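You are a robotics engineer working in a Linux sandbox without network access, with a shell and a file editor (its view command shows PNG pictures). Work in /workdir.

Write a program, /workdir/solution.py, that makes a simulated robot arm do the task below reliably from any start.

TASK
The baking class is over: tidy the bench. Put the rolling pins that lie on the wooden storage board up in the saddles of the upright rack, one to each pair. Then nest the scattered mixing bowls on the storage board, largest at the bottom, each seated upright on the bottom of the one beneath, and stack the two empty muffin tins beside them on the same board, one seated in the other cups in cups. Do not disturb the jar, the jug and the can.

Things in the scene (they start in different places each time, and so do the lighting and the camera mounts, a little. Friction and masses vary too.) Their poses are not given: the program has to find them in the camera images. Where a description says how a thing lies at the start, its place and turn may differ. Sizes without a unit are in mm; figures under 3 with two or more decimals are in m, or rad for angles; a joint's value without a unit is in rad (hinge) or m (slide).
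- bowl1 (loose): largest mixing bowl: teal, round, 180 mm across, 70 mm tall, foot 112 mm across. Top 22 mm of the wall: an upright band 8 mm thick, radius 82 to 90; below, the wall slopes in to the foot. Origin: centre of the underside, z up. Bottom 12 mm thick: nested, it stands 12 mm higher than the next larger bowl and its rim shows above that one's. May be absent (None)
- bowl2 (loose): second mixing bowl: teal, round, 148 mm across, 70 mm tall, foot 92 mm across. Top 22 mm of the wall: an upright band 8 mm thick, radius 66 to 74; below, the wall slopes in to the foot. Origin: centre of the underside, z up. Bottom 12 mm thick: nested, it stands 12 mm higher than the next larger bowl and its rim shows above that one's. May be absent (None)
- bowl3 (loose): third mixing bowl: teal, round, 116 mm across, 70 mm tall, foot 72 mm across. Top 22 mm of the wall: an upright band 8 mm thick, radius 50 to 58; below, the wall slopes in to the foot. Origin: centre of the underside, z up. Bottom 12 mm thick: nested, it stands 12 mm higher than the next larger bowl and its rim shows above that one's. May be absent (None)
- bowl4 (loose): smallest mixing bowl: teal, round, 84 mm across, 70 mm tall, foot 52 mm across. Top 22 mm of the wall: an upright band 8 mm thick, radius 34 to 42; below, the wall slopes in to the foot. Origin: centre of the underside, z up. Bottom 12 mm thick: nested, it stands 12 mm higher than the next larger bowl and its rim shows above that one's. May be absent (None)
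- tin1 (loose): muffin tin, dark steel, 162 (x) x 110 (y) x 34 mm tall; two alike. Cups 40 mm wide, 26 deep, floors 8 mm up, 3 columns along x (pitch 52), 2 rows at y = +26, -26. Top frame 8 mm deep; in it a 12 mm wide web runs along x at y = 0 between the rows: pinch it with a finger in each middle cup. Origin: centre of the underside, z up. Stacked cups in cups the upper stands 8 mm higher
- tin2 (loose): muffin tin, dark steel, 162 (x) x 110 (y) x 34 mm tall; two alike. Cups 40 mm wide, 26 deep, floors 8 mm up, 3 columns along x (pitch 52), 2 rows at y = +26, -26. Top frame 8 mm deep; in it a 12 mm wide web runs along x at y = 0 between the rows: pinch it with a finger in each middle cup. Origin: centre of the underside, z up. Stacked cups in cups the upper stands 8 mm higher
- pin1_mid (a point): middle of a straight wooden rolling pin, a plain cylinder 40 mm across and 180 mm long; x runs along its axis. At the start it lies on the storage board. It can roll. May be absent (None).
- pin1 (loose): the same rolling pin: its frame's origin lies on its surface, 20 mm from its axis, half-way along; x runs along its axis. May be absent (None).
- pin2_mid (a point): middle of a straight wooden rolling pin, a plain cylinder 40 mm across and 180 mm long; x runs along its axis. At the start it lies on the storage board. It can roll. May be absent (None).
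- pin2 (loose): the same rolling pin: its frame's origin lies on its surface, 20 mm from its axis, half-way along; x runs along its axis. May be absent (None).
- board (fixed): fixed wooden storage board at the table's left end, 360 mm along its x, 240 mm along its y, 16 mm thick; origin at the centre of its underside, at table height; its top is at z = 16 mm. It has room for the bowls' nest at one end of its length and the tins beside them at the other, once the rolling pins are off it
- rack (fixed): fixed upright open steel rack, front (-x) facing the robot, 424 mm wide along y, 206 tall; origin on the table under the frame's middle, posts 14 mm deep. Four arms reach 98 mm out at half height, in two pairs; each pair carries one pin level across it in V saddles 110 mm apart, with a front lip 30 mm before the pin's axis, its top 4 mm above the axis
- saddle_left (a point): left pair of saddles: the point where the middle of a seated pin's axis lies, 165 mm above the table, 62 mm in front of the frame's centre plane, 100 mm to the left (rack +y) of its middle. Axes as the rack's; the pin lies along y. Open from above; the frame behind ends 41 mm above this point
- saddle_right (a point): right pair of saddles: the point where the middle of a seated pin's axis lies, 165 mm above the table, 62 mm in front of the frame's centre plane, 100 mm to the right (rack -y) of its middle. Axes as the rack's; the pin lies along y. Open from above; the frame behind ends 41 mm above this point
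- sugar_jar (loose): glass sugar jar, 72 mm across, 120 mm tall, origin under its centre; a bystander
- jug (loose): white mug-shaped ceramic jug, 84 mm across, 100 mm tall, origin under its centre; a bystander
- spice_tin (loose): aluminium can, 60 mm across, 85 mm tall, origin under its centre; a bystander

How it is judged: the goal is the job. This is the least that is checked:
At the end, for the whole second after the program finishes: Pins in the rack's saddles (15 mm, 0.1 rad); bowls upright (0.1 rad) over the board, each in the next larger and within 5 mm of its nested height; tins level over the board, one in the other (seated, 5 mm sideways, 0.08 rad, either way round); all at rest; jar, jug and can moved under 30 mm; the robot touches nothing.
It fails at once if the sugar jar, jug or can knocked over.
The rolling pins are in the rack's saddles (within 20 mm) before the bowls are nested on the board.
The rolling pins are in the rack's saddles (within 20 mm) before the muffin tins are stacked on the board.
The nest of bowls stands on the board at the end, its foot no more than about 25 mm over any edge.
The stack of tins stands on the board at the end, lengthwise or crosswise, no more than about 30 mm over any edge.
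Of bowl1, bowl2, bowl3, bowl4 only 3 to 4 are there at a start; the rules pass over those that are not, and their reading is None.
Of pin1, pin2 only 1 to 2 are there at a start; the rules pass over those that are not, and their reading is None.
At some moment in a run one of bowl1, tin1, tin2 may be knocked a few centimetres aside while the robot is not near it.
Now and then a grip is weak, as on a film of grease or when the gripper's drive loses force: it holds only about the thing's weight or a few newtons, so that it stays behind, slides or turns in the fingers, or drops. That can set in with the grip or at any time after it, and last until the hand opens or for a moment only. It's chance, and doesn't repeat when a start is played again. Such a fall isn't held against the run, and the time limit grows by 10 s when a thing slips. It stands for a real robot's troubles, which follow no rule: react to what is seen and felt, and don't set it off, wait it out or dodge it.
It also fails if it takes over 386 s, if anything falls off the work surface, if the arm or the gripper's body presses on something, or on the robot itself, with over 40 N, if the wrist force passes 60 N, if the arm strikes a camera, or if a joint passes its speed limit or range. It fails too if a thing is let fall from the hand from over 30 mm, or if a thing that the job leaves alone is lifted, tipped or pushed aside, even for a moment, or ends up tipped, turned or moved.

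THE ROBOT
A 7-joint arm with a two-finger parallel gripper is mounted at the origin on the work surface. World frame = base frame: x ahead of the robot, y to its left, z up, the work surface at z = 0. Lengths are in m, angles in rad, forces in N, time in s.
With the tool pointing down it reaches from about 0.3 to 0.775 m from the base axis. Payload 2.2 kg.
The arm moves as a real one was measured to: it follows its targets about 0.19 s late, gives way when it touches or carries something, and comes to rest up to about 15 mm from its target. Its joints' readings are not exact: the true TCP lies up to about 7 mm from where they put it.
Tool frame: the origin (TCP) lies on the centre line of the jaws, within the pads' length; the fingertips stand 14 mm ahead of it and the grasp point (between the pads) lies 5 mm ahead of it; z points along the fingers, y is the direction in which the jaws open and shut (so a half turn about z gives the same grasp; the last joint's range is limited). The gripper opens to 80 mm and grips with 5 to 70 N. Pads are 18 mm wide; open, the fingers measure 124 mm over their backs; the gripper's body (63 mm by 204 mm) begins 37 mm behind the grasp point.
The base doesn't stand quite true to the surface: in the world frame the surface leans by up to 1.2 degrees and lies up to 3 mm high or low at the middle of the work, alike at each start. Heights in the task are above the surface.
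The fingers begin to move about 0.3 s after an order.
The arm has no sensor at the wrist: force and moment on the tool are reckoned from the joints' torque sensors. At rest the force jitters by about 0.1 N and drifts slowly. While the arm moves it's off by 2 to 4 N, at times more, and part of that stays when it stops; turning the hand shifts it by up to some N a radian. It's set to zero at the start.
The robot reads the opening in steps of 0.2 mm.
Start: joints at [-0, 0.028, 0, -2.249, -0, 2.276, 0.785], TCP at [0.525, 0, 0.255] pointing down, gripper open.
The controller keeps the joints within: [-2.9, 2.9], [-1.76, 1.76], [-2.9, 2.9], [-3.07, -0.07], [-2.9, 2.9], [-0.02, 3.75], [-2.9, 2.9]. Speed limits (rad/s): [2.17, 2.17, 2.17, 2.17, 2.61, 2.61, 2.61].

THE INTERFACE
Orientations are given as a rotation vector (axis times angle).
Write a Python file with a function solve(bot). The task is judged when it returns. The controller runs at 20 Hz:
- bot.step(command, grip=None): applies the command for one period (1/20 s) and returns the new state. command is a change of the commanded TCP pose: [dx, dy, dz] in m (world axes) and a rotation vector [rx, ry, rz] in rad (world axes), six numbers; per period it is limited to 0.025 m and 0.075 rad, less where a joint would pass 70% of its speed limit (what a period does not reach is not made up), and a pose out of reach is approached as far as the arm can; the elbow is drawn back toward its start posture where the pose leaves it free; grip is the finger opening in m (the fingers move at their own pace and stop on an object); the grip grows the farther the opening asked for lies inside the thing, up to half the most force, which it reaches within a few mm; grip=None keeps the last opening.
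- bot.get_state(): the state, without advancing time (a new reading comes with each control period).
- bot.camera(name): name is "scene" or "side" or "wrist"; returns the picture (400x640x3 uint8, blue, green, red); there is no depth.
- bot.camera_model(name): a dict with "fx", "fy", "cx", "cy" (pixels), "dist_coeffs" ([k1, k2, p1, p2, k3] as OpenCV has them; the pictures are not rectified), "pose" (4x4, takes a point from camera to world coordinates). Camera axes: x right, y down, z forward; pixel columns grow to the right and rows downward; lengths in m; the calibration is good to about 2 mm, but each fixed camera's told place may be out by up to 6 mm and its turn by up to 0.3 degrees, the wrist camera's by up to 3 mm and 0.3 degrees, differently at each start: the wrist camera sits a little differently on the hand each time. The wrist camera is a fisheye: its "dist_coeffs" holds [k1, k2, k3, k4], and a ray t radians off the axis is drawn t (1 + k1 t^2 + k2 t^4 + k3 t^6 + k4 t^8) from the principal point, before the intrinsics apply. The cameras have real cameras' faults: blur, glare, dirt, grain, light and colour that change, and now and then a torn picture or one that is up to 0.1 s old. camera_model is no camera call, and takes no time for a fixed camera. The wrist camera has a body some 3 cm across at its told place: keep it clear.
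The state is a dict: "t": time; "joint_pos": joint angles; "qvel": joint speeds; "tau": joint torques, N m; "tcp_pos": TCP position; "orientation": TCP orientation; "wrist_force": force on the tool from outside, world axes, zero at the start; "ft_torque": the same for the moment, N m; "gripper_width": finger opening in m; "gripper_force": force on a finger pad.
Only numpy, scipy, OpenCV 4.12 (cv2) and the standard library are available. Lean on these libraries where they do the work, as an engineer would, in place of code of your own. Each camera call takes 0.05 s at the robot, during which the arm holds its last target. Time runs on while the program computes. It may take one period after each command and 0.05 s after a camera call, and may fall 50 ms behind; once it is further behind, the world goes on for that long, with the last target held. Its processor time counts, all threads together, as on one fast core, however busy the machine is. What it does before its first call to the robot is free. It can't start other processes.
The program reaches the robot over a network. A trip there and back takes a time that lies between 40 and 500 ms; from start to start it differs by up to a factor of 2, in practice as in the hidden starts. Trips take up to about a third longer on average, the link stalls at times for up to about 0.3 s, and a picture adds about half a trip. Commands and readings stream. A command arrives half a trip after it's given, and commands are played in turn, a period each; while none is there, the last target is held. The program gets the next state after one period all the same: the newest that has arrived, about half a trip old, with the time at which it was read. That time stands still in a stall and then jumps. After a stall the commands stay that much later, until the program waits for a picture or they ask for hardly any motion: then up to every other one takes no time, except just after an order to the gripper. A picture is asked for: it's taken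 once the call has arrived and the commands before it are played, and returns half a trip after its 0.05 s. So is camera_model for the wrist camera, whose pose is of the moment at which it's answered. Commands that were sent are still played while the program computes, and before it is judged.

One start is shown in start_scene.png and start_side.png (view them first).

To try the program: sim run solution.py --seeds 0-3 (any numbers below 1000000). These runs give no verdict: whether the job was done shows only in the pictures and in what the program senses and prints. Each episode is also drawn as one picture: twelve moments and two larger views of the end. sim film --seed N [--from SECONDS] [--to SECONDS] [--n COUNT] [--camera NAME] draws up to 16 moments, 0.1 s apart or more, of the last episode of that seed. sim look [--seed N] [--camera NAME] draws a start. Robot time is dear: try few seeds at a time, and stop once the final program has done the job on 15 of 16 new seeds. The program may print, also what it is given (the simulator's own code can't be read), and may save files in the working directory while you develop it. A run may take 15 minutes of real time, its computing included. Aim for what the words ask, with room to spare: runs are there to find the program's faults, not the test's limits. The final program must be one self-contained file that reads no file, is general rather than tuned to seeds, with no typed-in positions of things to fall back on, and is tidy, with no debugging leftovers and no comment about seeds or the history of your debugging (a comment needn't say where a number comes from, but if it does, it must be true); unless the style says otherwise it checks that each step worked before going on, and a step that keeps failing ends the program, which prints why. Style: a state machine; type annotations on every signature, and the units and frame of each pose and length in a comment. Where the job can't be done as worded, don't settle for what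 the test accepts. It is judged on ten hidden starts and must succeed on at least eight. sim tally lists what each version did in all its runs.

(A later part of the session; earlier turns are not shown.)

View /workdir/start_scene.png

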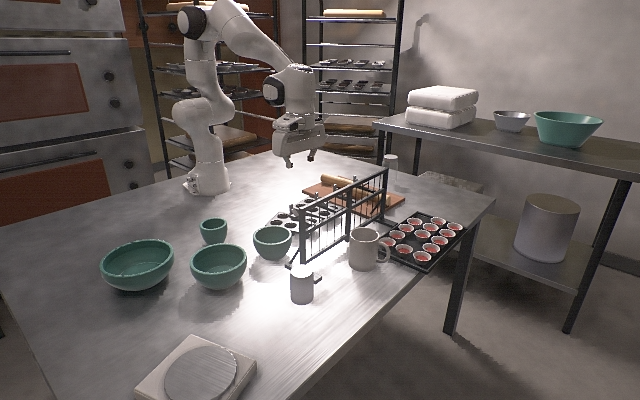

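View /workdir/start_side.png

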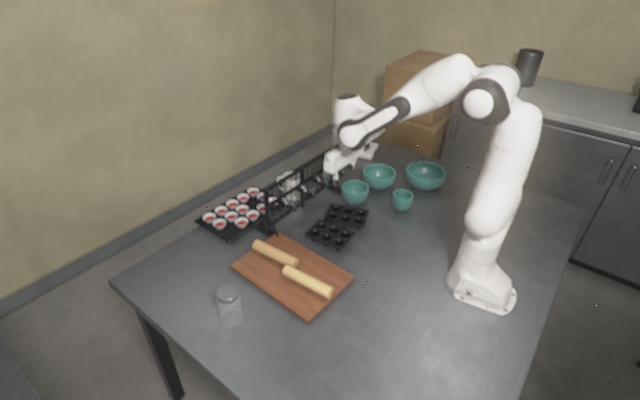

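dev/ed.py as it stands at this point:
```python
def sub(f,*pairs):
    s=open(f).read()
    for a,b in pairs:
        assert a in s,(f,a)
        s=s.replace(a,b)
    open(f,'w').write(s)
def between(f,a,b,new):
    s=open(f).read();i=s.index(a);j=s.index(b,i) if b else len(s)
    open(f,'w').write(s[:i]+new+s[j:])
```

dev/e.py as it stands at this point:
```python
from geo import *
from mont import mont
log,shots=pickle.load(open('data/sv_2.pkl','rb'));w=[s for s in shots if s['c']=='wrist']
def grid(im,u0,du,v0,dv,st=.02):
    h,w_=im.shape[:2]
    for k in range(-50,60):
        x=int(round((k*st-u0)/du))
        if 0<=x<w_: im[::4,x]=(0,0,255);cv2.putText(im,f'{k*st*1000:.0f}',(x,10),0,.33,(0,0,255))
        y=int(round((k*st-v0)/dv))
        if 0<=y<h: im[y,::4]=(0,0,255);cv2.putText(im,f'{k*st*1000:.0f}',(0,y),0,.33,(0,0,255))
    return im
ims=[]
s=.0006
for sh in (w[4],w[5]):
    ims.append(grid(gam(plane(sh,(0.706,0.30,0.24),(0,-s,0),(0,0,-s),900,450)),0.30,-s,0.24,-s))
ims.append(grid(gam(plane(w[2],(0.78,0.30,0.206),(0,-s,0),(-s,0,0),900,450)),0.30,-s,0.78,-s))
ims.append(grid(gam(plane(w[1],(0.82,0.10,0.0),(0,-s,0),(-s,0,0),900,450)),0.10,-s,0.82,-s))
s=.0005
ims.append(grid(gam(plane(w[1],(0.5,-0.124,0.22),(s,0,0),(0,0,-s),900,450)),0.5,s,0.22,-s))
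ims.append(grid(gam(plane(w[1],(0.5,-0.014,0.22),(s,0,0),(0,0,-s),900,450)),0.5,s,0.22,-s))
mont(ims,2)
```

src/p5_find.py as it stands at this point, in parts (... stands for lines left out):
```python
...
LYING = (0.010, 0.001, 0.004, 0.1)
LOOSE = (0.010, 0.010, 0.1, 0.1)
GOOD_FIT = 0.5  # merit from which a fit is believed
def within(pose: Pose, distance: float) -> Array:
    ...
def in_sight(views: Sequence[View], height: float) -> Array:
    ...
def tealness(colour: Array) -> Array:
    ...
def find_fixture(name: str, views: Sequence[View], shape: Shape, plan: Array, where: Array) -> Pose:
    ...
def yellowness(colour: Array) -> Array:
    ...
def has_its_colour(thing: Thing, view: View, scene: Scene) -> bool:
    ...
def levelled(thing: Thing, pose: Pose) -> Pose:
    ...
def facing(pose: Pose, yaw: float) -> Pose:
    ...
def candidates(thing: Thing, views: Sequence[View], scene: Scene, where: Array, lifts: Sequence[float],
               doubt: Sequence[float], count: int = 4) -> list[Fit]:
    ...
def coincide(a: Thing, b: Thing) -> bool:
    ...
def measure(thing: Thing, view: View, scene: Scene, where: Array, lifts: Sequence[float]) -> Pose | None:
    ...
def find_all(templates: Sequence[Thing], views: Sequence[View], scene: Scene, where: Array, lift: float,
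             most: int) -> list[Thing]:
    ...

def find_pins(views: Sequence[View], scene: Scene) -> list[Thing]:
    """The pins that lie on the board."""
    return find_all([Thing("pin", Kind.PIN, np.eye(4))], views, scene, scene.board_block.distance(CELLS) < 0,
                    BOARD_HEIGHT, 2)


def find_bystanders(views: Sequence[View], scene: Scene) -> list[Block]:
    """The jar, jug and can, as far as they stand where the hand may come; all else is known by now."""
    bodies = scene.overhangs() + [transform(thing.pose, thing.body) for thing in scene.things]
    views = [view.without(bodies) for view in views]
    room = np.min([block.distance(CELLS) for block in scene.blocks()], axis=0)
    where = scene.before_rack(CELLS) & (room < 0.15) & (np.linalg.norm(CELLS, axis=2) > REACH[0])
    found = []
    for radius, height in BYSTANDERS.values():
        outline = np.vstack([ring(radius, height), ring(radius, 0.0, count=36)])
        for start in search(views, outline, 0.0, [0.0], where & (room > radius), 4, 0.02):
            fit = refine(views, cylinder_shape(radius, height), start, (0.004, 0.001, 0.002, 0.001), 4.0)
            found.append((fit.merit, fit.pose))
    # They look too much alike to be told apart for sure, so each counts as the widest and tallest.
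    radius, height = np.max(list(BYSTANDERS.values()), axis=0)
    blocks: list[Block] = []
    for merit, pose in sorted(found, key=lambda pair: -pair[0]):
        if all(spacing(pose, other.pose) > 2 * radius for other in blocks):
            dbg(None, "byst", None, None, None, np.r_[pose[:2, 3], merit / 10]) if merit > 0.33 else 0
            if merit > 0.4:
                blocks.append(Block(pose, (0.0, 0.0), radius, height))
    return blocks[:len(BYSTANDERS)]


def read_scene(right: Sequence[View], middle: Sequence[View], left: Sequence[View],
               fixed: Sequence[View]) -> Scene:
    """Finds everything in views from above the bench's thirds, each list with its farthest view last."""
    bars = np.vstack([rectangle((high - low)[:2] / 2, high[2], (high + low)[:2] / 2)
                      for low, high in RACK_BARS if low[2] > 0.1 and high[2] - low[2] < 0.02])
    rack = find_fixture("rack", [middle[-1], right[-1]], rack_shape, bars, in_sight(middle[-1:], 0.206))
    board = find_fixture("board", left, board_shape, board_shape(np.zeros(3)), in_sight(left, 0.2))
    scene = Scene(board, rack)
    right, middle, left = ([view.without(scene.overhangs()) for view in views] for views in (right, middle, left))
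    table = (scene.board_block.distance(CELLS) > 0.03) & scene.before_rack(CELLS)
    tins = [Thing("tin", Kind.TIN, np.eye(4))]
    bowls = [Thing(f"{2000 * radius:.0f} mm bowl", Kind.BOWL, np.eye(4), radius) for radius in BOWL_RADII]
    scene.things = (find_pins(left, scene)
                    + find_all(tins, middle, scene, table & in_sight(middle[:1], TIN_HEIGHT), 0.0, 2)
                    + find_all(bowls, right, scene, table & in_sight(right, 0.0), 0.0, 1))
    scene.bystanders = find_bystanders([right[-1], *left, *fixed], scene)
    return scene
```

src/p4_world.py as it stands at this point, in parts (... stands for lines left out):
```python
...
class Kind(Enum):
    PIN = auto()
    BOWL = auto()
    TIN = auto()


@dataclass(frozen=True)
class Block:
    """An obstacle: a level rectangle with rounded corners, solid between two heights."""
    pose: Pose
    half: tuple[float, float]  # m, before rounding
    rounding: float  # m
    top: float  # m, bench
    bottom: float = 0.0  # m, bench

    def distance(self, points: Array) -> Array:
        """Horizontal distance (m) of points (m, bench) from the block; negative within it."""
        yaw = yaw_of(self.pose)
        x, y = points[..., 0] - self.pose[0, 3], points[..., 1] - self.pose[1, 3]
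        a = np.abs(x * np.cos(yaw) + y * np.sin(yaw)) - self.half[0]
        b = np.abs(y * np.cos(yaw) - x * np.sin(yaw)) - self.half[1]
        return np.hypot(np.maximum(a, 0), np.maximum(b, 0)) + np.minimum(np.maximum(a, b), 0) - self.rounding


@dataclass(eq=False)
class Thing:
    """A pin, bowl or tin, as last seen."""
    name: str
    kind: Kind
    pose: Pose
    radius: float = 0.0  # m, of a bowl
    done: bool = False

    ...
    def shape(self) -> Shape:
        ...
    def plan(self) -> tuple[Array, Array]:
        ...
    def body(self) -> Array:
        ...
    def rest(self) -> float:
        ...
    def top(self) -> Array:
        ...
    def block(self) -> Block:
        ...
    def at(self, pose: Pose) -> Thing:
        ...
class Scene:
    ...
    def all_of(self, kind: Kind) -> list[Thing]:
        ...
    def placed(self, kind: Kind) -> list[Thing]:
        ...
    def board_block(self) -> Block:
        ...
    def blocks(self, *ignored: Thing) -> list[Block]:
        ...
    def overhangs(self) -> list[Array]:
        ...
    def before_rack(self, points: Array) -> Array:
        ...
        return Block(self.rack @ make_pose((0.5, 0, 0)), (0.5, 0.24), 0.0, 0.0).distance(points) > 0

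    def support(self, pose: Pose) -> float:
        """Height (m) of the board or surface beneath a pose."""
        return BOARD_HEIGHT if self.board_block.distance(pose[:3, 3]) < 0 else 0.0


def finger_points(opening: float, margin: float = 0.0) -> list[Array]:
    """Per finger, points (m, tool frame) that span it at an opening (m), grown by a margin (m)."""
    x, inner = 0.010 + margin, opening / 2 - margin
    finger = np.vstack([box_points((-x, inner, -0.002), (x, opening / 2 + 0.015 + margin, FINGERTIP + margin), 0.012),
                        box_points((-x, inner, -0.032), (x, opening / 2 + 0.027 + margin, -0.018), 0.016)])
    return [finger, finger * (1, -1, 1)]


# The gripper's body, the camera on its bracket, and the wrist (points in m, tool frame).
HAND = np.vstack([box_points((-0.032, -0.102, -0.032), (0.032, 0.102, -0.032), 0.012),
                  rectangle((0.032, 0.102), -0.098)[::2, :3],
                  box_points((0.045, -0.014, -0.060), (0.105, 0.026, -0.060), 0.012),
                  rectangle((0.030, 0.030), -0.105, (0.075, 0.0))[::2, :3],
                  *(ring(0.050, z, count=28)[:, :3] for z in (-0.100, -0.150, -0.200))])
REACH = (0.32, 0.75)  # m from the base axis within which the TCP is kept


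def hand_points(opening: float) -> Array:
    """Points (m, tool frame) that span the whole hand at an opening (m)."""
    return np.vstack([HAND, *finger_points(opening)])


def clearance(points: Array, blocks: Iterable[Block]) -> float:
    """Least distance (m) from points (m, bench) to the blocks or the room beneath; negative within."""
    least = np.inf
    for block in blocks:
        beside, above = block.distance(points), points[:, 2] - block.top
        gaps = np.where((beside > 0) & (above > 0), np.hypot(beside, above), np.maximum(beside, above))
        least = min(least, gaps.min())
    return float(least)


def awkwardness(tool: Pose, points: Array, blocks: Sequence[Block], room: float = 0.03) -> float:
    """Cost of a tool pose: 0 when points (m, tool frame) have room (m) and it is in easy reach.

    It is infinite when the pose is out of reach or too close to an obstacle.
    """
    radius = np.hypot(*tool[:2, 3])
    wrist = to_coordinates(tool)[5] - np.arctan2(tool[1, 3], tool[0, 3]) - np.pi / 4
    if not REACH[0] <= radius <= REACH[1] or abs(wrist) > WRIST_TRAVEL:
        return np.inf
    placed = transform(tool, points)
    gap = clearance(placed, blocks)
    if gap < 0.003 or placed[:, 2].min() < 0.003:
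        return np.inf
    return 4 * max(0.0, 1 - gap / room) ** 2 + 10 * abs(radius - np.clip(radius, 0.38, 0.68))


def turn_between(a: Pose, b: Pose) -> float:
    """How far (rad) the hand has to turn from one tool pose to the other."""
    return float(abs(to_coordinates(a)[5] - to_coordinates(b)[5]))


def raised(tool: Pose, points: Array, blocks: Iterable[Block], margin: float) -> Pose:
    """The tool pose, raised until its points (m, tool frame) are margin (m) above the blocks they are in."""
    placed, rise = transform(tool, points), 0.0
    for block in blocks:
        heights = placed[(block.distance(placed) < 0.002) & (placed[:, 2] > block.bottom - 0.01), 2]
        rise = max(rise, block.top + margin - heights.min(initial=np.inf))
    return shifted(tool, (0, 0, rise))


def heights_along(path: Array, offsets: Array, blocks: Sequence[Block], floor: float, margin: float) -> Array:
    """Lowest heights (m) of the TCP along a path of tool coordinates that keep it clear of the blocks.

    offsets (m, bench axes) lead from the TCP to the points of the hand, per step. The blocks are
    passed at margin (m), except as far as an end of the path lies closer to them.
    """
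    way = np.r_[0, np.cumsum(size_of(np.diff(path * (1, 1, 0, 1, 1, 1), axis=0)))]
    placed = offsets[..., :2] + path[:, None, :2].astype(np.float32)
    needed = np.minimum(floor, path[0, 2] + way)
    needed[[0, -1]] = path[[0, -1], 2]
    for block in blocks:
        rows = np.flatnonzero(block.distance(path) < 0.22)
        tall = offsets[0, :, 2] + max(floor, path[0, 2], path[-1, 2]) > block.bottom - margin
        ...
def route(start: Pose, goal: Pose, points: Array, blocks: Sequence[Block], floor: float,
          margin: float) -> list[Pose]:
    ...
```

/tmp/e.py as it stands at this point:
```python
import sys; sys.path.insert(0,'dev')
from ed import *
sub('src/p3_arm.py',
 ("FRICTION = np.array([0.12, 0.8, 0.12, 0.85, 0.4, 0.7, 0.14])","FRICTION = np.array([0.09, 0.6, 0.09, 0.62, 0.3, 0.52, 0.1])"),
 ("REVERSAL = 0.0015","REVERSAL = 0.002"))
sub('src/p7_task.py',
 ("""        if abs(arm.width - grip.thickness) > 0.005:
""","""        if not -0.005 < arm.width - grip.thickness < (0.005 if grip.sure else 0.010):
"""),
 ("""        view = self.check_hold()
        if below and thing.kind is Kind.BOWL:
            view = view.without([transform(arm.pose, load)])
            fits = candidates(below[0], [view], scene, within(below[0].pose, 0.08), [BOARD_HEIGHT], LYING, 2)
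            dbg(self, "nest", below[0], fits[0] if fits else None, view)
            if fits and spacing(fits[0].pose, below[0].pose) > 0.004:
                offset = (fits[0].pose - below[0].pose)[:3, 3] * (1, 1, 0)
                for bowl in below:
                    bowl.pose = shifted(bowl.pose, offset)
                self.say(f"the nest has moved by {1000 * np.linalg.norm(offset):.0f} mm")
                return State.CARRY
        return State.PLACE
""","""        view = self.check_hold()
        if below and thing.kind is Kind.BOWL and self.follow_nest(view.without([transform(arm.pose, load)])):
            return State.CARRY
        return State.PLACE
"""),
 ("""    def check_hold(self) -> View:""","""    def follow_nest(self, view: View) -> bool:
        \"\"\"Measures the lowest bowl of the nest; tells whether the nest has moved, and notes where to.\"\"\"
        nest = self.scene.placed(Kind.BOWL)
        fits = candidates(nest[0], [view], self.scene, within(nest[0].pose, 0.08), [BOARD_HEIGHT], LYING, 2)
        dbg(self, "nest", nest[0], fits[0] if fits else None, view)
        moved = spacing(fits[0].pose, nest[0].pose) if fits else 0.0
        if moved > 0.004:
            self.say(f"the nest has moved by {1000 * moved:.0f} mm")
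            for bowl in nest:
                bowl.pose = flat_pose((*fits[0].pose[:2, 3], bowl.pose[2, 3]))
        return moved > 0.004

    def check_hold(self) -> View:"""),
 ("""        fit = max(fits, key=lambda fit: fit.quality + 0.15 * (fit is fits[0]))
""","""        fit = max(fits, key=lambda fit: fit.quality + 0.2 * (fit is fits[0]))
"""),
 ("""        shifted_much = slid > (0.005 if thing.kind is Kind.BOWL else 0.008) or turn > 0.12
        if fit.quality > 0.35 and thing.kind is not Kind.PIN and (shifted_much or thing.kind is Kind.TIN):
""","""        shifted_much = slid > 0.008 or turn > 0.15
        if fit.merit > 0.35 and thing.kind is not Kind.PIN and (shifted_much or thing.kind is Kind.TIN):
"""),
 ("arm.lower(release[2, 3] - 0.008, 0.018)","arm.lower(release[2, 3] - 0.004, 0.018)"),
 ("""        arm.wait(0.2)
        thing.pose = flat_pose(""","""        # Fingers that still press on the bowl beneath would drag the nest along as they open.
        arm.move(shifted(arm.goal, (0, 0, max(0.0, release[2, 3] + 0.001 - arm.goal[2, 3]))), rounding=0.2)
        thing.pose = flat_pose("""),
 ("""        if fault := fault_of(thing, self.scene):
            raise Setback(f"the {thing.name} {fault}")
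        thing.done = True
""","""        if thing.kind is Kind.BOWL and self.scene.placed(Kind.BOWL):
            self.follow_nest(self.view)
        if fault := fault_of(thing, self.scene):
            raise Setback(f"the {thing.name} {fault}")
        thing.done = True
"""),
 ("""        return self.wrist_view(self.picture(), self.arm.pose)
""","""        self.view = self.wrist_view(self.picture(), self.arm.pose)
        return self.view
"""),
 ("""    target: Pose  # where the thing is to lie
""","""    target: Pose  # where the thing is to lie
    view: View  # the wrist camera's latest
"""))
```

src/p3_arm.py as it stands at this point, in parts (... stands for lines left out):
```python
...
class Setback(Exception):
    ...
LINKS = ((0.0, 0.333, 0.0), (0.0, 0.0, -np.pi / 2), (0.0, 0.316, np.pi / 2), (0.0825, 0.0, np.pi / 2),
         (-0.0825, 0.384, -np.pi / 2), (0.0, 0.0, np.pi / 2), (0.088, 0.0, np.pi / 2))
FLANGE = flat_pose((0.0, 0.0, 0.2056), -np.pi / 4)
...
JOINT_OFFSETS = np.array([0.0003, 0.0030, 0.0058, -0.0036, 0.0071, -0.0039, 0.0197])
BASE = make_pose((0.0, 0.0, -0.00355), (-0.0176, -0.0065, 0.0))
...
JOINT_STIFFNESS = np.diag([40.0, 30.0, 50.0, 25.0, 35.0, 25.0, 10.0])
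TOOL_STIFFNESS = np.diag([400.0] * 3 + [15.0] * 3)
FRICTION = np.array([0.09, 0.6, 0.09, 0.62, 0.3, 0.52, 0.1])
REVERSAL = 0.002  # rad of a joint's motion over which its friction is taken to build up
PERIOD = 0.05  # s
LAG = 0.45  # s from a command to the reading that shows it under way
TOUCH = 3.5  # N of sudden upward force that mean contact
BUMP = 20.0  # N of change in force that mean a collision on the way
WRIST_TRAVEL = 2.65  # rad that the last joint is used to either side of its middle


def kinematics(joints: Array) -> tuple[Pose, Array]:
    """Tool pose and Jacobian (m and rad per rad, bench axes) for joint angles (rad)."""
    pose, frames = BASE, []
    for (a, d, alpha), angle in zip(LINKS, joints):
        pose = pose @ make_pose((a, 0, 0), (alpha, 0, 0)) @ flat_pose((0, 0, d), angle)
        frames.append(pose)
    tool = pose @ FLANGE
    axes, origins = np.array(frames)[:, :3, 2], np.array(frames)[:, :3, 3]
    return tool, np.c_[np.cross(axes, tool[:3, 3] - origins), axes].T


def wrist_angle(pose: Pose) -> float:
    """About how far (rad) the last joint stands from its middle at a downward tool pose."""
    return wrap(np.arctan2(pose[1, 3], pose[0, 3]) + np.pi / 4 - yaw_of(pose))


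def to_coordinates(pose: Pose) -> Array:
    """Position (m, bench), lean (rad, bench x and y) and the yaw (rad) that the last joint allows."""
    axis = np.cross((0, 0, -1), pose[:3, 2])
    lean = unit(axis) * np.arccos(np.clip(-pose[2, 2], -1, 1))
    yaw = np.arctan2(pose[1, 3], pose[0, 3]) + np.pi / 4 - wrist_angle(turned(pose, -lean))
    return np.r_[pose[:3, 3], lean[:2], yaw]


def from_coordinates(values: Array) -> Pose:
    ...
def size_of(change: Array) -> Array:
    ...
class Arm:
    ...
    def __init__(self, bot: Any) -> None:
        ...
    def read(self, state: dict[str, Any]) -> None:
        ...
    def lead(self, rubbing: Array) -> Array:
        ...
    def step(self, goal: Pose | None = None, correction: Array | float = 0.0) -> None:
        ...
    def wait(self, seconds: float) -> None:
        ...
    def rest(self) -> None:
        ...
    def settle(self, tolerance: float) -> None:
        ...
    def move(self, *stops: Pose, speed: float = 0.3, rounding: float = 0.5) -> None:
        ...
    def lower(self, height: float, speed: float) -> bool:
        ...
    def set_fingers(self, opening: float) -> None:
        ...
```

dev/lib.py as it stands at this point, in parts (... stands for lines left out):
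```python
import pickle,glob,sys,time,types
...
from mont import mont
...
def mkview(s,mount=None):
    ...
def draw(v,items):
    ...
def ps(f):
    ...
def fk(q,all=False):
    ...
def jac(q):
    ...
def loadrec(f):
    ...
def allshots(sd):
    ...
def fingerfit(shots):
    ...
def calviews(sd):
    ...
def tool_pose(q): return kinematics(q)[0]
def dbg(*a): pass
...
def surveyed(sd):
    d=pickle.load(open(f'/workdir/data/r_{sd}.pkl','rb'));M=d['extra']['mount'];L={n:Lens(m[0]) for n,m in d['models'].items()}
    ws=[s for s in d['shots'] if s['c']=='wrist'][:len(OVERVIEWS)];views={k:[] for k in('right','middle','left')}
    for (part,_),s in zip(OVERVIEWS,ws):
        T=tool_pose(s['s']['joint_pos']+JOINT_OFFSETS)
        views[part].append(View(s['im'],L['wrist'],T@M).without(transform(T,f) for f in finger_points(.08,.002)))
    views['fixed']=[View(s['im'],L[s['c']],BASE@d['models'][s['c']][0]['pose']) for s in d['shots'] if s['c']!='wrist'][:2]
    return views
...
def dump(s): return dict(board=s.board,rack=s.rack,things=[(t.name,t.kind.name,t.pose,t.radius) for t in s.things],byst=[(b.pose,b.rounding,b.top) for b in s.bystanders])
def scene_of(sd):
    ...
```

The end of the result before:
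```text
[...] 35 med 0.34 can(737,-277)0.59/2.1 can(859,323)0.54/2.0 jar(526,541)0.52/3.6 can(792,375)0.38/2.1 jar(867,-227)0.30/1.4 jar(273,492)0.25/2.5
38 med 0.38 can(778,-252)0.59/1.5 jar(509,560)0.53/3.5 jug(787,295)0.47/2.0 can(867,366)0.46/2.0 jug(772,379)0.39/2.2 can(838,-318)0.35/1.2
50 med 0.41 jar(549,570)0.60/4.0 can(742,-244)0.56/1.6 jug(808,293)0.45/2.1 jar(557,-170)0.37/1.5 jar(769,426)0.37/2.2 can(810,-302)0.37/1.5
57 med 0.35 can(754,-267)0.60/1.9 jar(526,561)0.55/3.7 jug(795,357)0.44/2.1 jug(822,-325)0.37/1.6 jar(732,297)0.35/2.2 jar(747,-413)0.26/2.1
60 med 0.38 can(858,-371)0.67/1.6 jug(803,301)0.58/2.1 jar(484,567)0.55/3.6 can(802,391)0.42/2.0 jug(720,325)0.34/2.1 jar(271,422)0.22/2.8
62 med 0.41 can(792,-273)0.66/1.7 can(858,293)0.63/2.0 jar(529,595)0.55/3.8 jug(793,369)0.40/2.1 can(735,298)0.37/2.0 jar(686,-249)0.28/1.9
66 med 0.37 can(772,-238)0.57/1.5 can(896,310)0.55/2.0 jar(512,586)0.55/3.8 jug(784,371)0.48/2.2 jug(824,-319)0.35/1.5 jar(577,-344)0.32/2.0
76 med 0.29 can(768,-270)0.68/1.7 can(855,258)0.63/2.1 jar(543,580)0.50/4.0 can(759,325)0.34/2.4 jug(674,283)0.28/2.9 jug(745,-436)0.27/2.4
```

```bash
cd /workdir && export OMP_NUM_THREADS=1 OPENBLAS_NUM_THREADS=1; cp -r src data/src_before_lean; cat > /tmp/e.py <<'E'
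import sys; sys.path.insert(0,'dev')
from ed import *
between('src/p5_find.py','def find_bystanders','def read_scene','''def find_bystanders(views: Sequence[View], scene: Scene) -> list[Block]:
    """The jar, jug and can, as far as they stand where the hand may come; all else is known by now."""
    bodies = scene.overhangs() + [transform(thing.pose, thing.body) for thing in scene.things]
    views = [view.without(bodies) for view in views]
    room = np.min([block.distance(CELLS) for block in scene.blocks()], axis=0)
    where = scene.before_rack(CELLS) & (room < 0.15) & (np.linalg.norm(CELLS, axis=2) > REACH[0])
    found = []
    for name, (radius, height) in BYSTANDERS.items():
        outline = np.vstack([ring(radius, height), ring(radius, 0.0, count=36)])
        fits = [refine(views, cylinder_shape(radius, height), start, (0.004, 0.001, 0.002, 0.001), 4.0)
                for start in search(views, outline, 0.0, [0.0], where & (room > radius), 6, 0.02)]
        # Glass hardly shows against the steel top, so the jar's best fit is believed in any case.
        least = min(0.44, max((fit.merit for fit in fits if name == "jar"), default=1.0))
        found += [fit for fit in fits if fit.merit >= least]
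    # They look too much alike to be told apart for sure, so each counts as the widest and tallest.
    radius, height = np.max(list(BYSTANDERS.values()), axis=0)
    blocks: list[Block] = []
    for fit in sorted(found, key=lambda fit: -fit.merit):
        if all(spacing(fit.pose, other.pose) > radius for other in blocks):
            dbg(None, "byst", None, None, None, np.r_[fit.pose[:2, 3], fit.merit / 10])
            blocks.append(Block(fit.pose, (0.0, 0.0), radius + 0.003, height + 0.003))
    return blocks


''')
sub('src/p4_world.py',
('''    top: float  # m, bench
    bottom: float = 0.0  # m, bench
''','''    top: float  # m
    bottom: float = 0.0  # m
'''),
('''    """An obstacle: a level rectangle with rounded corners, solid between two heights."""''',
 '''    """A level rectangle with rounded corners, solid between two heights, in the frame its pose is given in."""'''),
('"""Horizontal distance (m) of points (m, bench) from the block; negative within it."""','"""Horizontal distance (m) of points (m) from the block; negative within it."""'),
('''np.minimum(np.maximum(a, b), 0) - self.rounding
''','''np.minimum(np.maximum(a, b), 0) - self.rounding

    def points(self, step: float) -> Array:
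        """Points (m), about step (m) apart, on its top and sides."""
        reach = np.add(self.half, self.rounding)
        grid = box_points((*-reach, self.bottom), (*reach, self.top), step)
        core = grid[:, :2].clip(np.negative(self.half), self.half)
        out = np.linalg.norm(grid[:, :2] - core, axis=1)
        outer = (grid[:, 2] == self.top) | (out > self.rounding) | (np.abs(grid[:, :2]) == reach).any(axis=1)
        grid[:, :2] = core + unit(grid[:, :2] - core) * np.minimum(out, self.rounding)[:, None]
        return transform(flat_pose((*self.pose[:2, 3], 0.0), yaw_of(self.pose)), grid[outer])
'''))
between('src/p4_world.py','def finger_points','def turn_between','''def finger_points(opening: float, margin: float = 0.0) -> list[Array]:
    """Per finger, points (m, tool frame) that span it at an opening (m), grown by a margin (m)."""
    x, inner = 0.010 + margin, opening / 2 - margin
    finger = np.vstack([box_points((-x, inner, -0.002), (x, opening / 2 + 0.015 + margin, FINGERTIP + margin)),
                        box_points((-x, inner, -0.032), (x, opening / 2 + 0.027 + margin, -0.018))])
    return [finger, finger * (1, -1, 1)]


# The gripper's body, the camera on its bracket, and the wrist (m, tool frame: a top faces the fingertips).
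HAND = [Block(np.eye(4), (0.032, 0.102), 0.0, -0.032, -0.098),
        Block(make_pose((0.075, 0.006, 0.0)), (0.030, 0.020), 0.0, -0.060, -0.105),
        Block(np.eye(4), (0.0, 0.0), 0.050, -0.100, -0.180)]
HAND_POINTS = np.vstack([part.points(0.02) for part in HAND])
REACH = (0.32, 0.75)  # m from the base axis within which the TCP is kept


def fingers(opening: float) -> list[Block]:
    """The tips and shanks of the fingers (m, tool frame) at an opening (m)."""
    return [Block(make_pose((0.0, side * (opening + thickness) / 2, 0.0)), (0.010, thickness / 2), 0.0, end, -0.032)
            for side in (-1, 1) for thickness, end in ((0.015, FINGERTIP), (0.027, -0.012))]


def hand_points(opening: float) -> Array:
    """Points (m, tool frame) that span the whole hand at an opening (m)."""
    return np.vstack([HAND_POINTS, *finger_points(opening)])


def clearance(points: Array, blocks: Iterable[Block]) -> float:
    """Least distance (m) from points (m) to the blocks or the room beneath them; negative within."""
    least = np.inf
    for block in blocks:
        beside, above = block.distance(points), points[:, 2] - block.top
        gaps = np.where((beside > 0) & (above > 0), np.hypot(beside, above), np.maximum(beside, above))
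        least = min(least, gaps.min(initial=np.inf))
    return float(least)


def obstacles_near(place: Array, blocks: Iterable[Block]) -> Array:
    """Points (m, bench) on the blocks, as far as a hand at a place (m, bench) might meet them."""
    points = np.vstack([np.empty((0, 3))] + [block.points(0.008) for block in blocks
                                             if block.top > BOARD_HEIGHT and block.distance(place) < 0.2])
    return points[(np.linalg.norm(points[:, :2] - place[:2], axis=1) < 0.2) & (points[:, 2] > place[2] - 0.05)]


def hand_room(tool: Pose, parts: Sequence[Block], obstacles: Array) -> float:
    """Least distance (m) from obstacles (points in m, bench) to parts of a hand that comes in along its z."""
    local = transform(np.linalg.inv(tool), obstacles)
    return clearance(local[np.all(np.abs(local - (0.04, 0, -0.1)) < (0.125, 0.135, 0.15), axis=1)], parts)


def awkwardness(tool: Pose, parts: Sequence[Block], obstacles: Array) -> float:
    """Cost of a tool pose: 0 when it is in easy reach and the hand's parts are well clear of the obstacles.

    It is infinite when the pose is out of reach or the hand does not fit.
    """
    radius = np.hypot(*tool[:2, 3])
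    if (not REACH[0] <= radius <= REACH[1] or abs(wrist_angle(tool)) > WRIST_TRAVEL
            or transform(tool, HAND_POINTS)[:, 2].min() < BOARD_HEIGHT + 0.005):
        return np.inf
    gap = hand_room(tool, parts, obstacles)
    cramped = 4 * max(0.0, 1 - gap / 0.03) ** 2 + 800 * max(0.0, 0.006 - gap)
    return cramped + 10 * abs(radius - np.clip(radius, 0.38, 0.68)) if gap > -0.003 else np.inf


def backed(tool: Pose, rise: float) -> Pose:
    """The tool pose drawn back along its z until the whole of a fingertip has risen by rise (m)."""
    return tool @ make_pose((0, 0, (rise + 0.010 * abs(tool[2, 0])) / tool[2, 2]))


''')
sub('src/p3_arm.py',
("WRIST_TRAVEL = 2.65","WRIST_TRAVEL = 2.78"),
('''    """About how far (rad) the last joint stands from its middle at a downward tool pose."""
    return wrap(np.arctan2(pose[1, 3], pose[0, 3]) + np.pi / 4 - yaw_of(pose))
''','''    """About how far (rad) the last joint stands from its middle at a tool pose."""
    flange = transform(pose, (0, 0, -FLANGE[2, 3]))
    return wrap(np.arctan2(flange[1], flange[0]) + np.pi / 4 - yaw_of(turned(pose, -lean_of(pose))))
'''),
('''def wrist_angle(''','''def lean_of(pose: Pose) -> Array:
    """Rotation vector (rad, bench) by which a tool pose leans from pointing straight down."""
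    return unit(np.cross((0, 0, -1), pose[:3, 2])) * np.arccos(np.clip(-pose[2, 2], -1, 1))


def wrist_angle('''))
E
python3 /tmp/e.py; cat > dev/w1.py <<'E'
from lib import *
# last joint against the estimate, for leaning poses reached the way the controller would (least-norm steps, elbow drawn back)
Q0=np.array([0,.028,0,-2.249,0,2.276,.785])
def reach(T):
    q=Q0.copy();a=to_coordinates(kinematics(q)[0]);b=to_coordinates(T)
    for s in np.r_[np.linspace(0,1,60),np.ones(60)]:
        P,J=kinematics(q);Ji=np.linalg.pinv(J);q=q+Ji@difference(from_coordinates(a+s*(b-a)),P)+(np.eye(7)-Ji@J)@(Q0-q)*.1
    return q
if __name__=='__main__':
  for pos in((.62,-.1,.07),(.56,-.05,.04),(.6,.12,.04)):
    for yaw,p in((3.14,0),(3.14,-.8),(2.7,-.8),(3.4,-.6),(2.2,-.8),(0,.6),(-.5,.6),(1.2,.6),(-1.6,.5),(-1.6,-.5)):
        T=hand_pose(pos,yaw,p);q=reach(T);print(pos,yaw,p,'est %.2f'%wrist_angle(T),q.round(2))
E
sed -i 's/    axis = np.cross((0, 0, -1), pose\[:3, 2\])\n//' src/p3_arm.py; python3 - <<'E'
import sys; sys.path.insert(0,'dev')
from ed import *
between('src/p3_arm.py','    axis = np.cross((0, 0, -1), pose[:3, 2])\n    lean','    return np.r_[pose[:3, 3], lean','''    lean = lean_of(pose)
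    middle = np.arctan2(pose[1, 3], pose[0, 3]) + np.pi / 4
    yaw = middle + wrap(yaw_of(turned(pose, -lean)) - middle)
''')
E
cd dev; python3 w1.py; python3 - <<'E'
from lib import *
for sd in (6,7):
    d=pickle.load(open(f'/workdir/data/r_{sd}.pkl','rb'));Q=np.array([s['joint_pos'] for _,_,s in d['log']])
    e=np.array([wrist_angle(tool_pose(q+JOINT_OFFSETS))-q[6] for q in Q[::5]]);print(Q.min(0),Q.max(0),e.min(),e.max(),e[np.abs(Q[::5,6])>2.2].round(2)[::6])
E
```

```text
(0.62, -0.1, 0.07) 3.14 0 est -2.51 [-0.66  0.72  0.52 -1.87 -0.51  2.44 -2.2 ]
(0.62, -0.1, 0.07) 3.14 -0.8 est -2.56 [ 0.31  0.93 -0.7  -2.11 -0.7   3.95 -1.5 ]
(0.62, -0.1, 0.07) 2.7 -0.8 est -1.99 [-0.31  0.62  0.11 -1.96 -2.4   2.85  0.19]
(0.62, -0.1, 0.07) 3.4 -0.6 est -2.86 [-0.84  0.8   0.47 -2.01 -1.34  3.25 -1.81]
(0.62, -0.1, 0.07) 2.2 -0.8 est -1.38 [ 0.1   0.62 -0.23 -2.   -1.6   2.7   0.01]
(0.62, -0.1, 0.07) 0 0.6 est 0.59 [-0.41  0.66  0.18 -2.21 -0.22  3.43  0.73]
(0.62, -0.1, 0.07) -0.5 0.6 est 1.20 [ 0.26  0.69 -0.34 -2.19  0.33  3.38  1.  ]
(0.62, -0.1, 0.07) 1.2 0.6 est -0.76 [-0.98  0.86  0.76 -1.93  0.13  2.58 -0.94]
(0.62, -0.1, 0.07) -1.6 0.5 est 2.38 [ 0.59  0.82 -0.7  -1.91  0.02  2.54  2.42]
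(0.62, -0.1, 0.07) -1.6 -0.5 est 2.07 [-0.25  0.7  -0.02 -1.76  0.65  2.21  1.66]
(0.56, -0.05, 0.04) 3.14 0 est -2.44 [-0.68  0.66  0.54 -2.11 -0.62  2.6  -2.03]
(0.56, -0.05, 0.04) 3.14 -0.8 est -2.47 [ 0.55  1.02 -0.78 -2.32 -0.49  4.11 -1.52]
(0.56, -0.05, 0.04) 2.7 -0.8 est -1.88 [-0.2   0.55  0.1  -2.17 -2.48  2.7   0.38]
(0.56, -0.05, 0.04) 3.4 -0.6 est -2.79 [ 0.14  0.78 -0.49 -2.21 -1.01  3.82 -1.66]
(0.56, -0.05, 0.04) 2.2 -0.8 est -1.27 [ 0.13  0.57 -0.15 -2.17 -1.72  2.6   0.22]
(0.56, -0.05, 0.04) 0 0.6 est 0.67 [-0.2   0.65  0.06 -2.39 -0.15  3.63  0.78]
(0.56, -0.05, 0.04) -0.5 0.6 est 1.30 [ 0.34  0.68 -0.27 -2.36  0.47  3.54  0.98]
(0.56, -0.05, 0.04) 1.2 0.6 est -0.71 [-1.16  0.94  0.89 -2.18 -0.21  2.78 -0.71]
(0.56, -0.05, 0.04) -1.6 0.5 est 2.47 [ 0.81  0.82 -0.78 -2.12  0.14  2.64  2.44]
(0.56, -0.05, 0.04) -1.6 -0.5 est 2.12 [-0.2   0.61  0.01 -2.02  0.77  2.38  1.56]
(0.6, 0.12, 0.04) 3.14 0 est -2.16 [-0.34  0.75  0.54 -1.92 -0.59  2.51 -1.79]
(0.6, 0.12, 0.04) 3.14 -0.8 est -2.09 [ 1.01  1.09 -0.9  -2.21 -0.41  3.85 -1.17]
(0.6, 0.12, 0.04) 2.7 -0.8 est -1.54 [ 0.24  0.63 -0.02 -2.03 -1.95  2.67  0.16]
(0.6, 0.12, 0.04) 3.4 -0.6 est -2.43 [ 0.57  0.82 -0.58 -2.11 -0.9   3.68 -1.36]
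(0.6, 0.12, 0.04) 2.2 -0.8 est -0.98 [ 0.41  0.67 -0.1  -1.96 -1.29  2.43  0.04]
(0.6, 0.12, 0.04) 0 0.6 est 1.03 [ 0.38  0.7  -0.11 -2.23  0.24  3.52  0.85]
(0.6, 0.12, 0.04) -0.5 0.6 est 1.62 [ 1.    0.86 -0.65 -2.17  0.46  3.22  1.43]
(0.6, 0.12, 0.04) 1.2 0.6 est -0.39 [-0.79  0.98  0.85 -2.1  -0.33  2.94 -0.34]
(0.6, 0.12, 0.04) -1.6 0.5 est 2.73 [ 0.81  0.82 -0.56 -1.82 -0.06  2.36  2.8 ]
(0.6, 0.12, 0.04) -1.6 -0.5 est 2.42 [ 0.01  0.67  0.12 -1.94  0.8   2.5   1.81]
[-0.6246 -0.3602 -0.4682 -2.856  -0.3344  2.015  -2.5423] [ 0.8331  0.6667  0.4489 -1.6803  0.3176  3.0192  1.7152] -0.08590769580065283 0.17309390830402957 [0.06 0.06 0.06 0.06 0.06 0.06]
[-0.6802 -0.3626 -0.4464 -2.9572 -0.3345  1.9109 -1.8632] [ 0.7087  0.7133  0.4827 -1.6268  0.3179  3.1143  1.7153] -0.09481791482067403 0.23034226124329327 []
```

```bash
cd /workdir/dev && export OMP_NUM_THREADS=1 OPENBLAS_NUM_THREADS=1; python3 - <<'E'
from lib import *
Q0=np.array([0,.028,0,-2.249,0,2.276,.785]);A=[];R=[]
for sd in (6,7,2):
    d=pickle.load(open(f'/workdir/data/r_{sd}.pkl','rb'));L=d['log']
    for k in range(1,len(L)):
        if L[k][1]==0 and L[k-1][1]!=0:
            q=L[k+15][2]['joint_pos'];P,J=kinematics(q);n=np.linalg.svd(J)[2][-1];n*=np.sign(n[0]);A.append(n*(q-Q0));print(q.round(2),n.round(2),(n*(q-Q0)).round(2),round(n@(q-Q0),2))
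A=np.array(A);u,s,v=np.linalg.svd(A[:,[0,2,4,6]]);print(s,v[-1])
E
```

```text
[ 0.6   0.58  0.03 -2.05 -0.01  2.65  0.91] [ 0.52 -0.01 -0.5  -0.    0.57  0.   -0.39] [ 0.32 -0.01 -0.02 -0.   -0.01  0.   -0.05] 0.24
[-0.62  0.31 -0.03 -2.51  0.04  2.81 -0.96] [ 0.6   0.01 -0.52  0.    0.49 -0.01 -0.36] [-0.37  0.    0.01 -0.    0.02 -0.    0.62] 0.28
[-0.5   0.67 -0.03 -1.81  0.03  2.48 -1.09] [ 0.52  0.01 -0.55  0.    0.55 -0.01 -0.35] [-0.26  0.01  0.02  0.    0.02 -0.    0.65] 0.43
[-0.29  0.4  -0.03 -2.3   0.03  2.7  -0.37] [ 0.59  0.01 -0.54  0.    0.49 -0.01 -0.35] [-0.17  0.    0.02 -0.    0.02 -0.    0.4 ] 0.26
[-0.36  0.16 -0.03 -2.72  0.06  2.89 -0.47] [ 0.67  0.   -0.58  0.    0.37 -0.01 -0.27] [-0.24  0.    0.02 -0.    0.02 -0.    0.34] 0.13
[ 0.11  0.46  0.01 -2.34  0.03  2.81 -2.54] [ 0.52 -0.   -0.44  0.    0.59 -0.01 -0.43] [ 0.06 -0.   -0.   -0.    0.02 -0.    1.43] 1.5
[-0.11  0.46 -0.02 -2.36  0.05  2.82  0.35] [ 0.52  0.   -0.43  0.01  0.6  -0.01 -0.43] [-0.06  0.    0.01 -0.    0.03 -0.01  0.19] 0.17
[-0.13  0.45  0.   -2.38  0.03  2.83  0.38] [ 0.52  0.   -0.43  0.    0.6  -0.01 -0.43] [-0.07  0.   -0.   -0.    0.02 -0.    0.18] 0.12
[-0.14  0.39  0.02 -2.51  0.01  2.89  0.41] [ 0.51 -0.   -0.4   0.    0.61 -0.   -0.45] [-0.07 -0.   -0.01 -0.    0.01 -0.    0.17] 0.09
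[ 0.48  0.71  0.04 -1.8  -0.01  2.53 -0.54] [ 0.5  -0.01 -0.52 -0.    0.59  0.   -0.37] [ 0.24 -0.01 -0.02 -0.   -0.01  0.    0.49] 0.7
[ 0.71  0.47  0.03 -2.28 -0.03  2.76 -1.85] [ 0.54 -0.01 -0.47 -0.    0.57  0.01 -0.41] [ 0.38 -0.   -0.02  0.   -0.02  0.    1.07] 1.42
[-0.58  0.61 -0.03 -1.94  0.03  2.55 -0.65] [ 0.53  0.01 -0.53  0.    0.55 -0.01 -0.36] [-0.31  0.01  0.02  0.    0.01 -0.    0.52] 0.24
[-0.67  0.17 -0.04 -2.72  0.05  2.88 -0.52] [ 0.66  0.01 -0.58  0.    0.38 -0.01 -0.28] [-0.44  0.    0.02 -0.    0.02 -0.    0.36] -0.04
[ 0.64  0.47  0.02 -2.28  0.01  2.77 -2.05] [ 0.54 -0.   -0.47  0.    0.57 -0.   -0.41] [ 0.34 -0.   -0.01 -0.    0.01 -0.    1.16] 1.49
[-0.52  0.67 -0.02 -1.84  0.03  2.51 -0.85] [ 0.52  0.01 -0.54  0.    0.56 -0.01 -0.36] [-0.27  0.01  0.01  0.    0.02 -0.    0.58] 0.35
[-0.7   0.37 -0.03 -2.36  0.04  2.73 -0.52] [ 0.6   0.01 -0.53  0.    0.49 -0.01 -0.35] [-0.42  0.    0.02 -0.    0.02 -0.    0.46] 0.07
[-0.33  0.24 -0.03 -2.6   0.07  2.84 -0.45] [ 0.64  0.01 -0.56  0.01  0.43 -0.01 -0.31] [-0.21  0.    0.02 -0.    0.03 -0.01  0.38] 0.21
[-0.26  0.51 -0.02 -2.1   0.04  2.61 -0.86] [ 0.56  0.01 -0.54  0.    0.52 -0.01 -0.35] [-0.15  0.    0.01  0.    0.02 -0.    0.58] 0.47
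[-0.06  0.41 -0.01 -2.47  0.06  2.88  0.72] [ 0.51  0.   -0.4   0.01  0.61 -0.01 -0.45] [-0.03  0.    0.   -0.    0.04 -0.01  0.03] 0.04
[ 0.33  0.4   0.01 -2.46  0.05  2.88 -2.1 ] [ 0.52  0.   -0.41  0.01  0.6  -0.01 -0.44] [ 0.17  0.   -0.   -0.    0.03 -0.01  1.28] 1.47
[3.0052 1.1695 0.0604 0.0204] [ 0.0418  0.9902 -0.1333 -0.0001]
```

```bash
cd /workdir/dev && export OMP_NUM_THREADS=1 OPENBLAS_NUM_THREADS=1; python3 - <<'E'
from lib import *
d=pickle.load(open(f'/workdir/data/r_7.pkl','rb'));L=d['log']
for a,b,st in((9,19,8),(28,42,12),(54,66,12),(128,146,12)):
  print()
  for g,o,s in [l for l in L if a<l[2]['t']<b][::st]:
    P=tool_pose(s['joint_pos']+JOINT_OFFSETS);print('%.1f'%s['t'],s['joint_pos'].round(2),to_coordinates(P).round(2))
E
```

```text

9.0 [-0.26 -0.35  0.27 -2.35  0.16  2.45  0.68] [ 0.52  0.03  0.42  0.01 -0.44  0.01]
9.4 [-0.23 -0.35  0.29 -2.35  0.13  2.45  0.75] [ 0.52  0.05  0.42  0.   -0.44  0.01]
10.2 [-0.17 -0.35  0.23 -2.35  0.1   2.45  0.77] [ 0.52  0.05  0.42  0.   -0.44  0.01]
10.6 [-0.16 -0.35  0.23 -2.35  0.09  2.45  0.78] [ 0.52  0.05  0.42  0.   -0.44  0.  ]
10.9 [-0.07 -0.36  0.3  -2.31  0.05  2.36  0.97] [ 0.5   0.13  0.42  0.01 -0.39  0.01]
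11.3 [ 0.04 -0.34  0.42 -2.21  0.01  2.2   1.22] [ 0.45  0.25  0.44  0.   -0.33  0.01]
11.7 [ 0.1  -0.27  0.45 -2.13 -0.03  2.15  1.32] [ 0.45  0.29  0.44  0.   -0.29  0.01]
12.2 [ 0.13 -0.26  0.42 -2.12 -0.04  2.15  1.33] [ 0.45  0.29  0.44  0.   -0.29  0.01]
13.1 [ 0.21 -0.25  0.35 -2.12 -0.07  2.15  1.35] [ 0.45  0.29  0.44  0.   -0.29  0.01]
13.5 [ 0.29 -0.18  0.37 -2.06 -0.18  2.18  1.52] [ 0.45  0.34  0.43 -0.01 -0.35  0.  ]
13.9 [ 0.38 -0.03  0.41 -1.93 -0.33  2.18  1.71] [ 0.44  0.42  0.42 -0.01 -0.4   0.01]
14.3 [ 0.43 -0.02  0.37 -1.92 -0.33  2.18  1.72] [ 0.45  0.42  0.42 -0.   -0.41  0.  ]
17.2 [ 0.48 -0.02  0.32 -1.92 -0.33  2.18  1.72] [ 0.45  0.42  0.42 -0.   -0.41  0.01]
17.6 [ 0.5   0.    0.26 -1.93 -0.32  2.2   1.5 ] [ 0.46  0.41  0.41 -0.01 -0.38  0.2 ]
18.0 [ 0.5   0.09  0.2  -1.98 -0.27  2.29  1.05] [ 0.48  0.39  0.34 -0.01 -0.29  0.57]
18.4 [ 0.48  0.19  0.17 -2.   -0.2   2.36  0.56] [ 0.5   0.37  0.27  0.   -0.2   0.98]
18.8 [ 0.42  0.27  0.17 -1.94 -0.14  2.33  0.07] [ 0.53  0.35  0.25  0.01 -0.13  1.37]

28.0 [ 0.48  0.69  0.03 -1.8  -0.01  2.52 -0.54] [ 0.57  0.33  0.06  0.01 -0.01  1.82]
29.0 [ 0.48  0.69  0.03 -1.8  -0.01  2.51 -0.54] [ 0.57  0.33  0.06  0.01 -0.01  1.82]
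29.6 [ 0.48  0.54  0.03 -1.8  -0.01  2.36 -0.54] [ 0.57  0.33  0.14  0.01 -0.01  1.82]
30.2 [ 0.48  0.46  0.03 -1.81 -0.    2.29 -0.54] [ 0.57  0.32  0.18  0.   -0.01  1.81]
30.8 [ 0.42  0.37 -0.06 -1.93 -0.01  2.47 -0.57] [ 0.61  0.24  0.21  0.02 -0.16  1.7 ]
31.4 [ 0.31  0.35 -0.11 -2.02 -0.01  2.71 -0.6 ] [ 0.65  0.14  0.21  0.02 -0.33  1.59]
32.4 [ 0.3   0.35 -0.1  -2.03 -0.01  2.72 -0.6 ] [ 0.65  0.14  0.21  0.02 -0.34  1.59]
33.0 [ 0.3   0.38 -0.1  -2.05 -0.01  2.77 -0.6 ] [ 0.64  0.14  0.19  0.02 -0.34  1.59]
33.6 [ 0.29  0.39 -0.09 -2.05 -0.01  2.78 -0.6 ] [ 0.64  0.14  0.19  0.02 -0.34  1.59]
34.2 [ 0.29  0.38 -0.09 -2.04 -0.04  2.78 -0.58] [ 0.64  0.14  0.19  0.01 -0.35  1.6 ]
34.8 [ 0.29  0.38 -0.09 -2.04 -0.05  2.78 -0.57] [ 0.65  0.14  0.19  0.01 -0.35  1.59]
35.4 [ 0.29  0.38 -0.09 -2.05 -0.06  2.78 -0.56] [ 0.64  0.14  0.19  0.01 -0.35  1.59]
36.0 [ 0.29  0.4  -0.09 -2.06 -0.06  2.8  -0.56] [ 0.64  0.14  0.18  0.   -0.35  1.59]
36.6 [ 0.29  0.41 -0.09 -2.06 -0.06  2.83 -0.55] [ 0.64  0.14  0.17  0.   -0.36  1.59]
37.2 [ 0.29  0.41 -0.09 -2.06 -0.06  2.83 -0.55] [ 0.64  0.14  0.17  0.   -0.36  1.59]
37.8 [ 0.29  0.41 -0.09 -2.06 -0.07  2.83 -0.55] [ 0.64  0.14  0.18  0.01 -0.36  1.59]
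38.4 [ 0.29  0.41 -0.09 -2.06 -0.07  2.83 -0.55] [ 0.64  0.14  0.18  0.01 -0.36  1.59]
39.0 [ 0.29  0.3  -0.09 -2.09 -0.08  2.75 -0.55] [ 0.63  0.13  0.22  0.01 -0.37  1.59]
39.6 [ 0.29  0.23 -0.08 -2.07 -0.08  2.65 -0.55] [ 0.63  0.14  0.26  0.   -0.36  1.59]
40.2 [ 0.27  0.12 -0.06 -1.81 -0.03  2.15 -0.59] [ 0.62  0.14  0.39 -0.01 -0.21  1.58]
40.8 [ 0.25  0.21 -0.05 -1.67 -0.    1.98 -0.61] [ 0.63  0.14  0.39 -0.   -0.1   1.58]
41.9 [ 0.24  0.21 -0.04 -1.67  0.    1.98 -0.63] [ 0.63  0.14  0.39  0.   -0.1   1.6 ]

54.1 [ 0.71  0.43  0.03 -2.28 -0.01  2.74 -1.86] [ 0.39  0.36  0.06  0.   -0.01  3.38]
54.7 [ 0.7   0.29 -0.07 -2.5   0.01  2.85 -1.76] [ 0.38  0.28  0.07 -0.   -0.05  3.14]
55.3 [ 0.6   0.21 -0.17 -2.7   0.05  3.02 -1.66] [ 0.39  0.17  0.07  0.   -0.11  2.82]
55.9 [ 0.28  0.21 -0.08 -2.71  0.23  3.11 -1.67] [ 0.43  0.07  0.08  0.01 -0.19  2.41]
56.5 [ 0.19  0.16 -0.15 -2.54  0.24  2.96 -1.51] [ 0.5   0.01  0.14  0.02 -0.26  2.1 ]
57.1 [ 0.12  0.15 -0.18 -2.3   0.21  2.77 -1.28] [ 0.58 -0.03  0.22  0.02 -0.32  1.81]
57.7 [ 0.06  0.32 -0.16 -2.06  0.25  2.72 -1.13] [ 0.65 -0.06  0.22  0.01 -0.35  1.6 ]
58.7 [ 0.    0.32 -0.11 -2.06  0.25  2.72 -1.12] [ 0.65 -0.06  0.22  0.02 -0.36  1.59]
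59.3 [-0.03  0.35 -0.07 -2.07  0.24  2.76 -1.12] [ 0.65 -0.06  0.2   0.03 -0.35  1.59]
59.9 [-0.06  0.38 -0.04 -2.07  0.24  2.79 -1.12] [ 0.65 -0.06  0.18  0.02 -0.35  1.59]
60.5 [-0.07  0.38 -0.03 -2.06  0.19  2.79 -1.09] [ 0.65 -0.06  0.19  0.01 -0.36  1.59]
61.1 [-0.08  0.38 -0.03 -2.06  0.18  2.79 -1.08] [ 0.65 -0.06  0.19  0.01 -0.36  1.59]
61.7 [-0.09  0.38 -0.02 -2.06  0.16  2.79 -1.07] [ 0.65 -0.06  0.19  0.01 -0.35  1.59]
62.3 [-0.1   0.37 -0.01 -2.06  0.16  2.78 -1.07] [ 0.65 -0.06  0.19  0.01 -0.35  1.59]
62.9 [-0.11  0.37  0.   -2.07  0.15  2.78 -1.06] [ 0.65 -0.06  0.19  0.01 -0.35  1.59]
63.5 [-0.13  0.38  0.02 -2.08  0.15  2.79 -1.06] [ 0.64 -0.06  0.18  0.01 -0.34  1.59]
64.1 [-0.13  0.4   0.03 -2.08  0.15  2.82 -1.06] [ 0.64 -0.06  0.17  0.01 -0.34  1.59]
64.7 [-0.14  0.4   0.03 -2.08  0.14  2.83 -1.06] [ 0.65 -0.06  0.17  0.01 -0.35  1.59]
65.3 [-0.14  0.4   0.04 -2.08  0.14  2.83 -1.06] [ 0.65 -0.06  0.17  0.01 -0.35  1.59]
65.9 [-0.14  0.4   0.04 -2.08  0.13  2.83 -1.06] [ 0.65 -0.06  0.17  0.01 -0.35  1.59]

128.0 [ 0.53  0.27 -0.01 -1.86  0.01  2.28  0.24] [ 0.56  0.33  0.28  0.07 -0.12  1.05]
128.6 [ 0.52  0.26 -0.04 -1.95  0.01  2.38  0.27] [ 0.56  0.31  0.26  0.07 -0.15  0.97]
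129.2 [ 0.4   0.13 -0.17 -2.24 -0.03  2.64  0.45] [ 0.57  0.14  0.24  0.01 -0.27  0.58]
129.8 [ 0.21  0.07 -0.27 -2.39  0.02  2.86  0.54] [ 0.57 -0.03  0.24 -0.05 -0.39  0.16]
130.4 [ 0.11  0.07 -0.26 -2.41  0.13  2.92  0.48] [ 0.56 -0.08  0.24 -0.06 -0.44  0.02]
131.4 [ 0.06  0.07 -0.21 -2.41  0.13  2.92  0.48] [ 0.56 -0.08  0.24 -0.06 -0.44  0.02]
132.0 [ 0.02  0.06 -0.17 -2.41  0.12  2.92  0.5 ] [ 0.56 -0.08  0.24 -0.06 -0.44  0.01]
132.6 [-0.01 -0.04 -0.15 -2.43  0.06  2.85  0.55] [ 0.55 -0.08  0.28 -0.06 -0.45  0.01]
133.2 [-0.03  0.02 -0.12 -2.43  0.07  2.9   0.55] [ 0.56 -0.08  0.26 -0.07 -0.44  0.01]
134.3 [-0.06  0.07 -0.09 -2.42  0.08  2.94  0.54] [ 0.56 -0.08  0.24 -0.07 -0.44  0.  ]
134.9 [-0.08  0.07 -0.08 -2.42  0.08  2.94  0.54] [ 0.56 -0.08  0.24 -0.07 -0.44  0.  ]
135.5 [-0.09 -0.01 -0.07 -2.43  0.07  2.88  0.54] [ 0.56 -0.08  0.27 -0.06 -0.45  0.01]
136.1 [-0.1  -0.03 -0.06 -2.44  0.07  2.86  0.54] [ 0.55 -0.08  0.27 -0.06 -0.45  0.01]
136.7 [-0.11  0.07 -0.05 -2.42  0.07  2.94  0.54] [ 0.56 -0.08  0.24 -0.07 -0.44  0.01]
137.7 [-0.12  0.07 -0.04 -2.42  0.07  2.94  0.54] [ 0.56 -0.08  0.24 -0.07 -0.44  0.01]
138.3 [-0.12  0.07 -0.03 -2.42  0.07  2.94  0.54] [ 0.56 -0.08  0.24 -0.07 -0.45  0.01]
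138.9 [-0.13 -0.05 -0.03 -2.45  0.07  2.87  0.54] [ 0.55 -0.08  0.28 -0.06 -0.46  0.01]
139.5 [-0.13  0.02 -0.03 -2.44  0.07  2.91  0.54] [ 0.55 -0.08  0.25 -0.07 -0.45  0.01]
140.1 [-0.13  0.06 -0.02 -2.44  0.07  2.95  0.54] [ 0.56 -0.08  0.24 -0.07 -0.44  0.01]
141.2 [-0.13  0.06 -0.02 -2.44  0.07  2.95  0.54] [ 0.56 -0.08  0.24 -0.07 -0.44  0.01]
141.8 [-0.14  0.02 -0.02 -2.44  0.07  2.92  0.54] [ 0.55 -0.08  0.25 -0.07 -0.45  0.01]
142.4 [-0.14 -0.06 -0.02 -2.47  0.07  2.87  0.54] [ 0.54 -0.08  0.28 -0.06 -0.46  0.01]
143.0 [-0.14  0.05 -0.02 -2.46  0.07  2.96  0.54] [ 0.55 -0.08  0.23 -0.07 -0.44  0.01]
```

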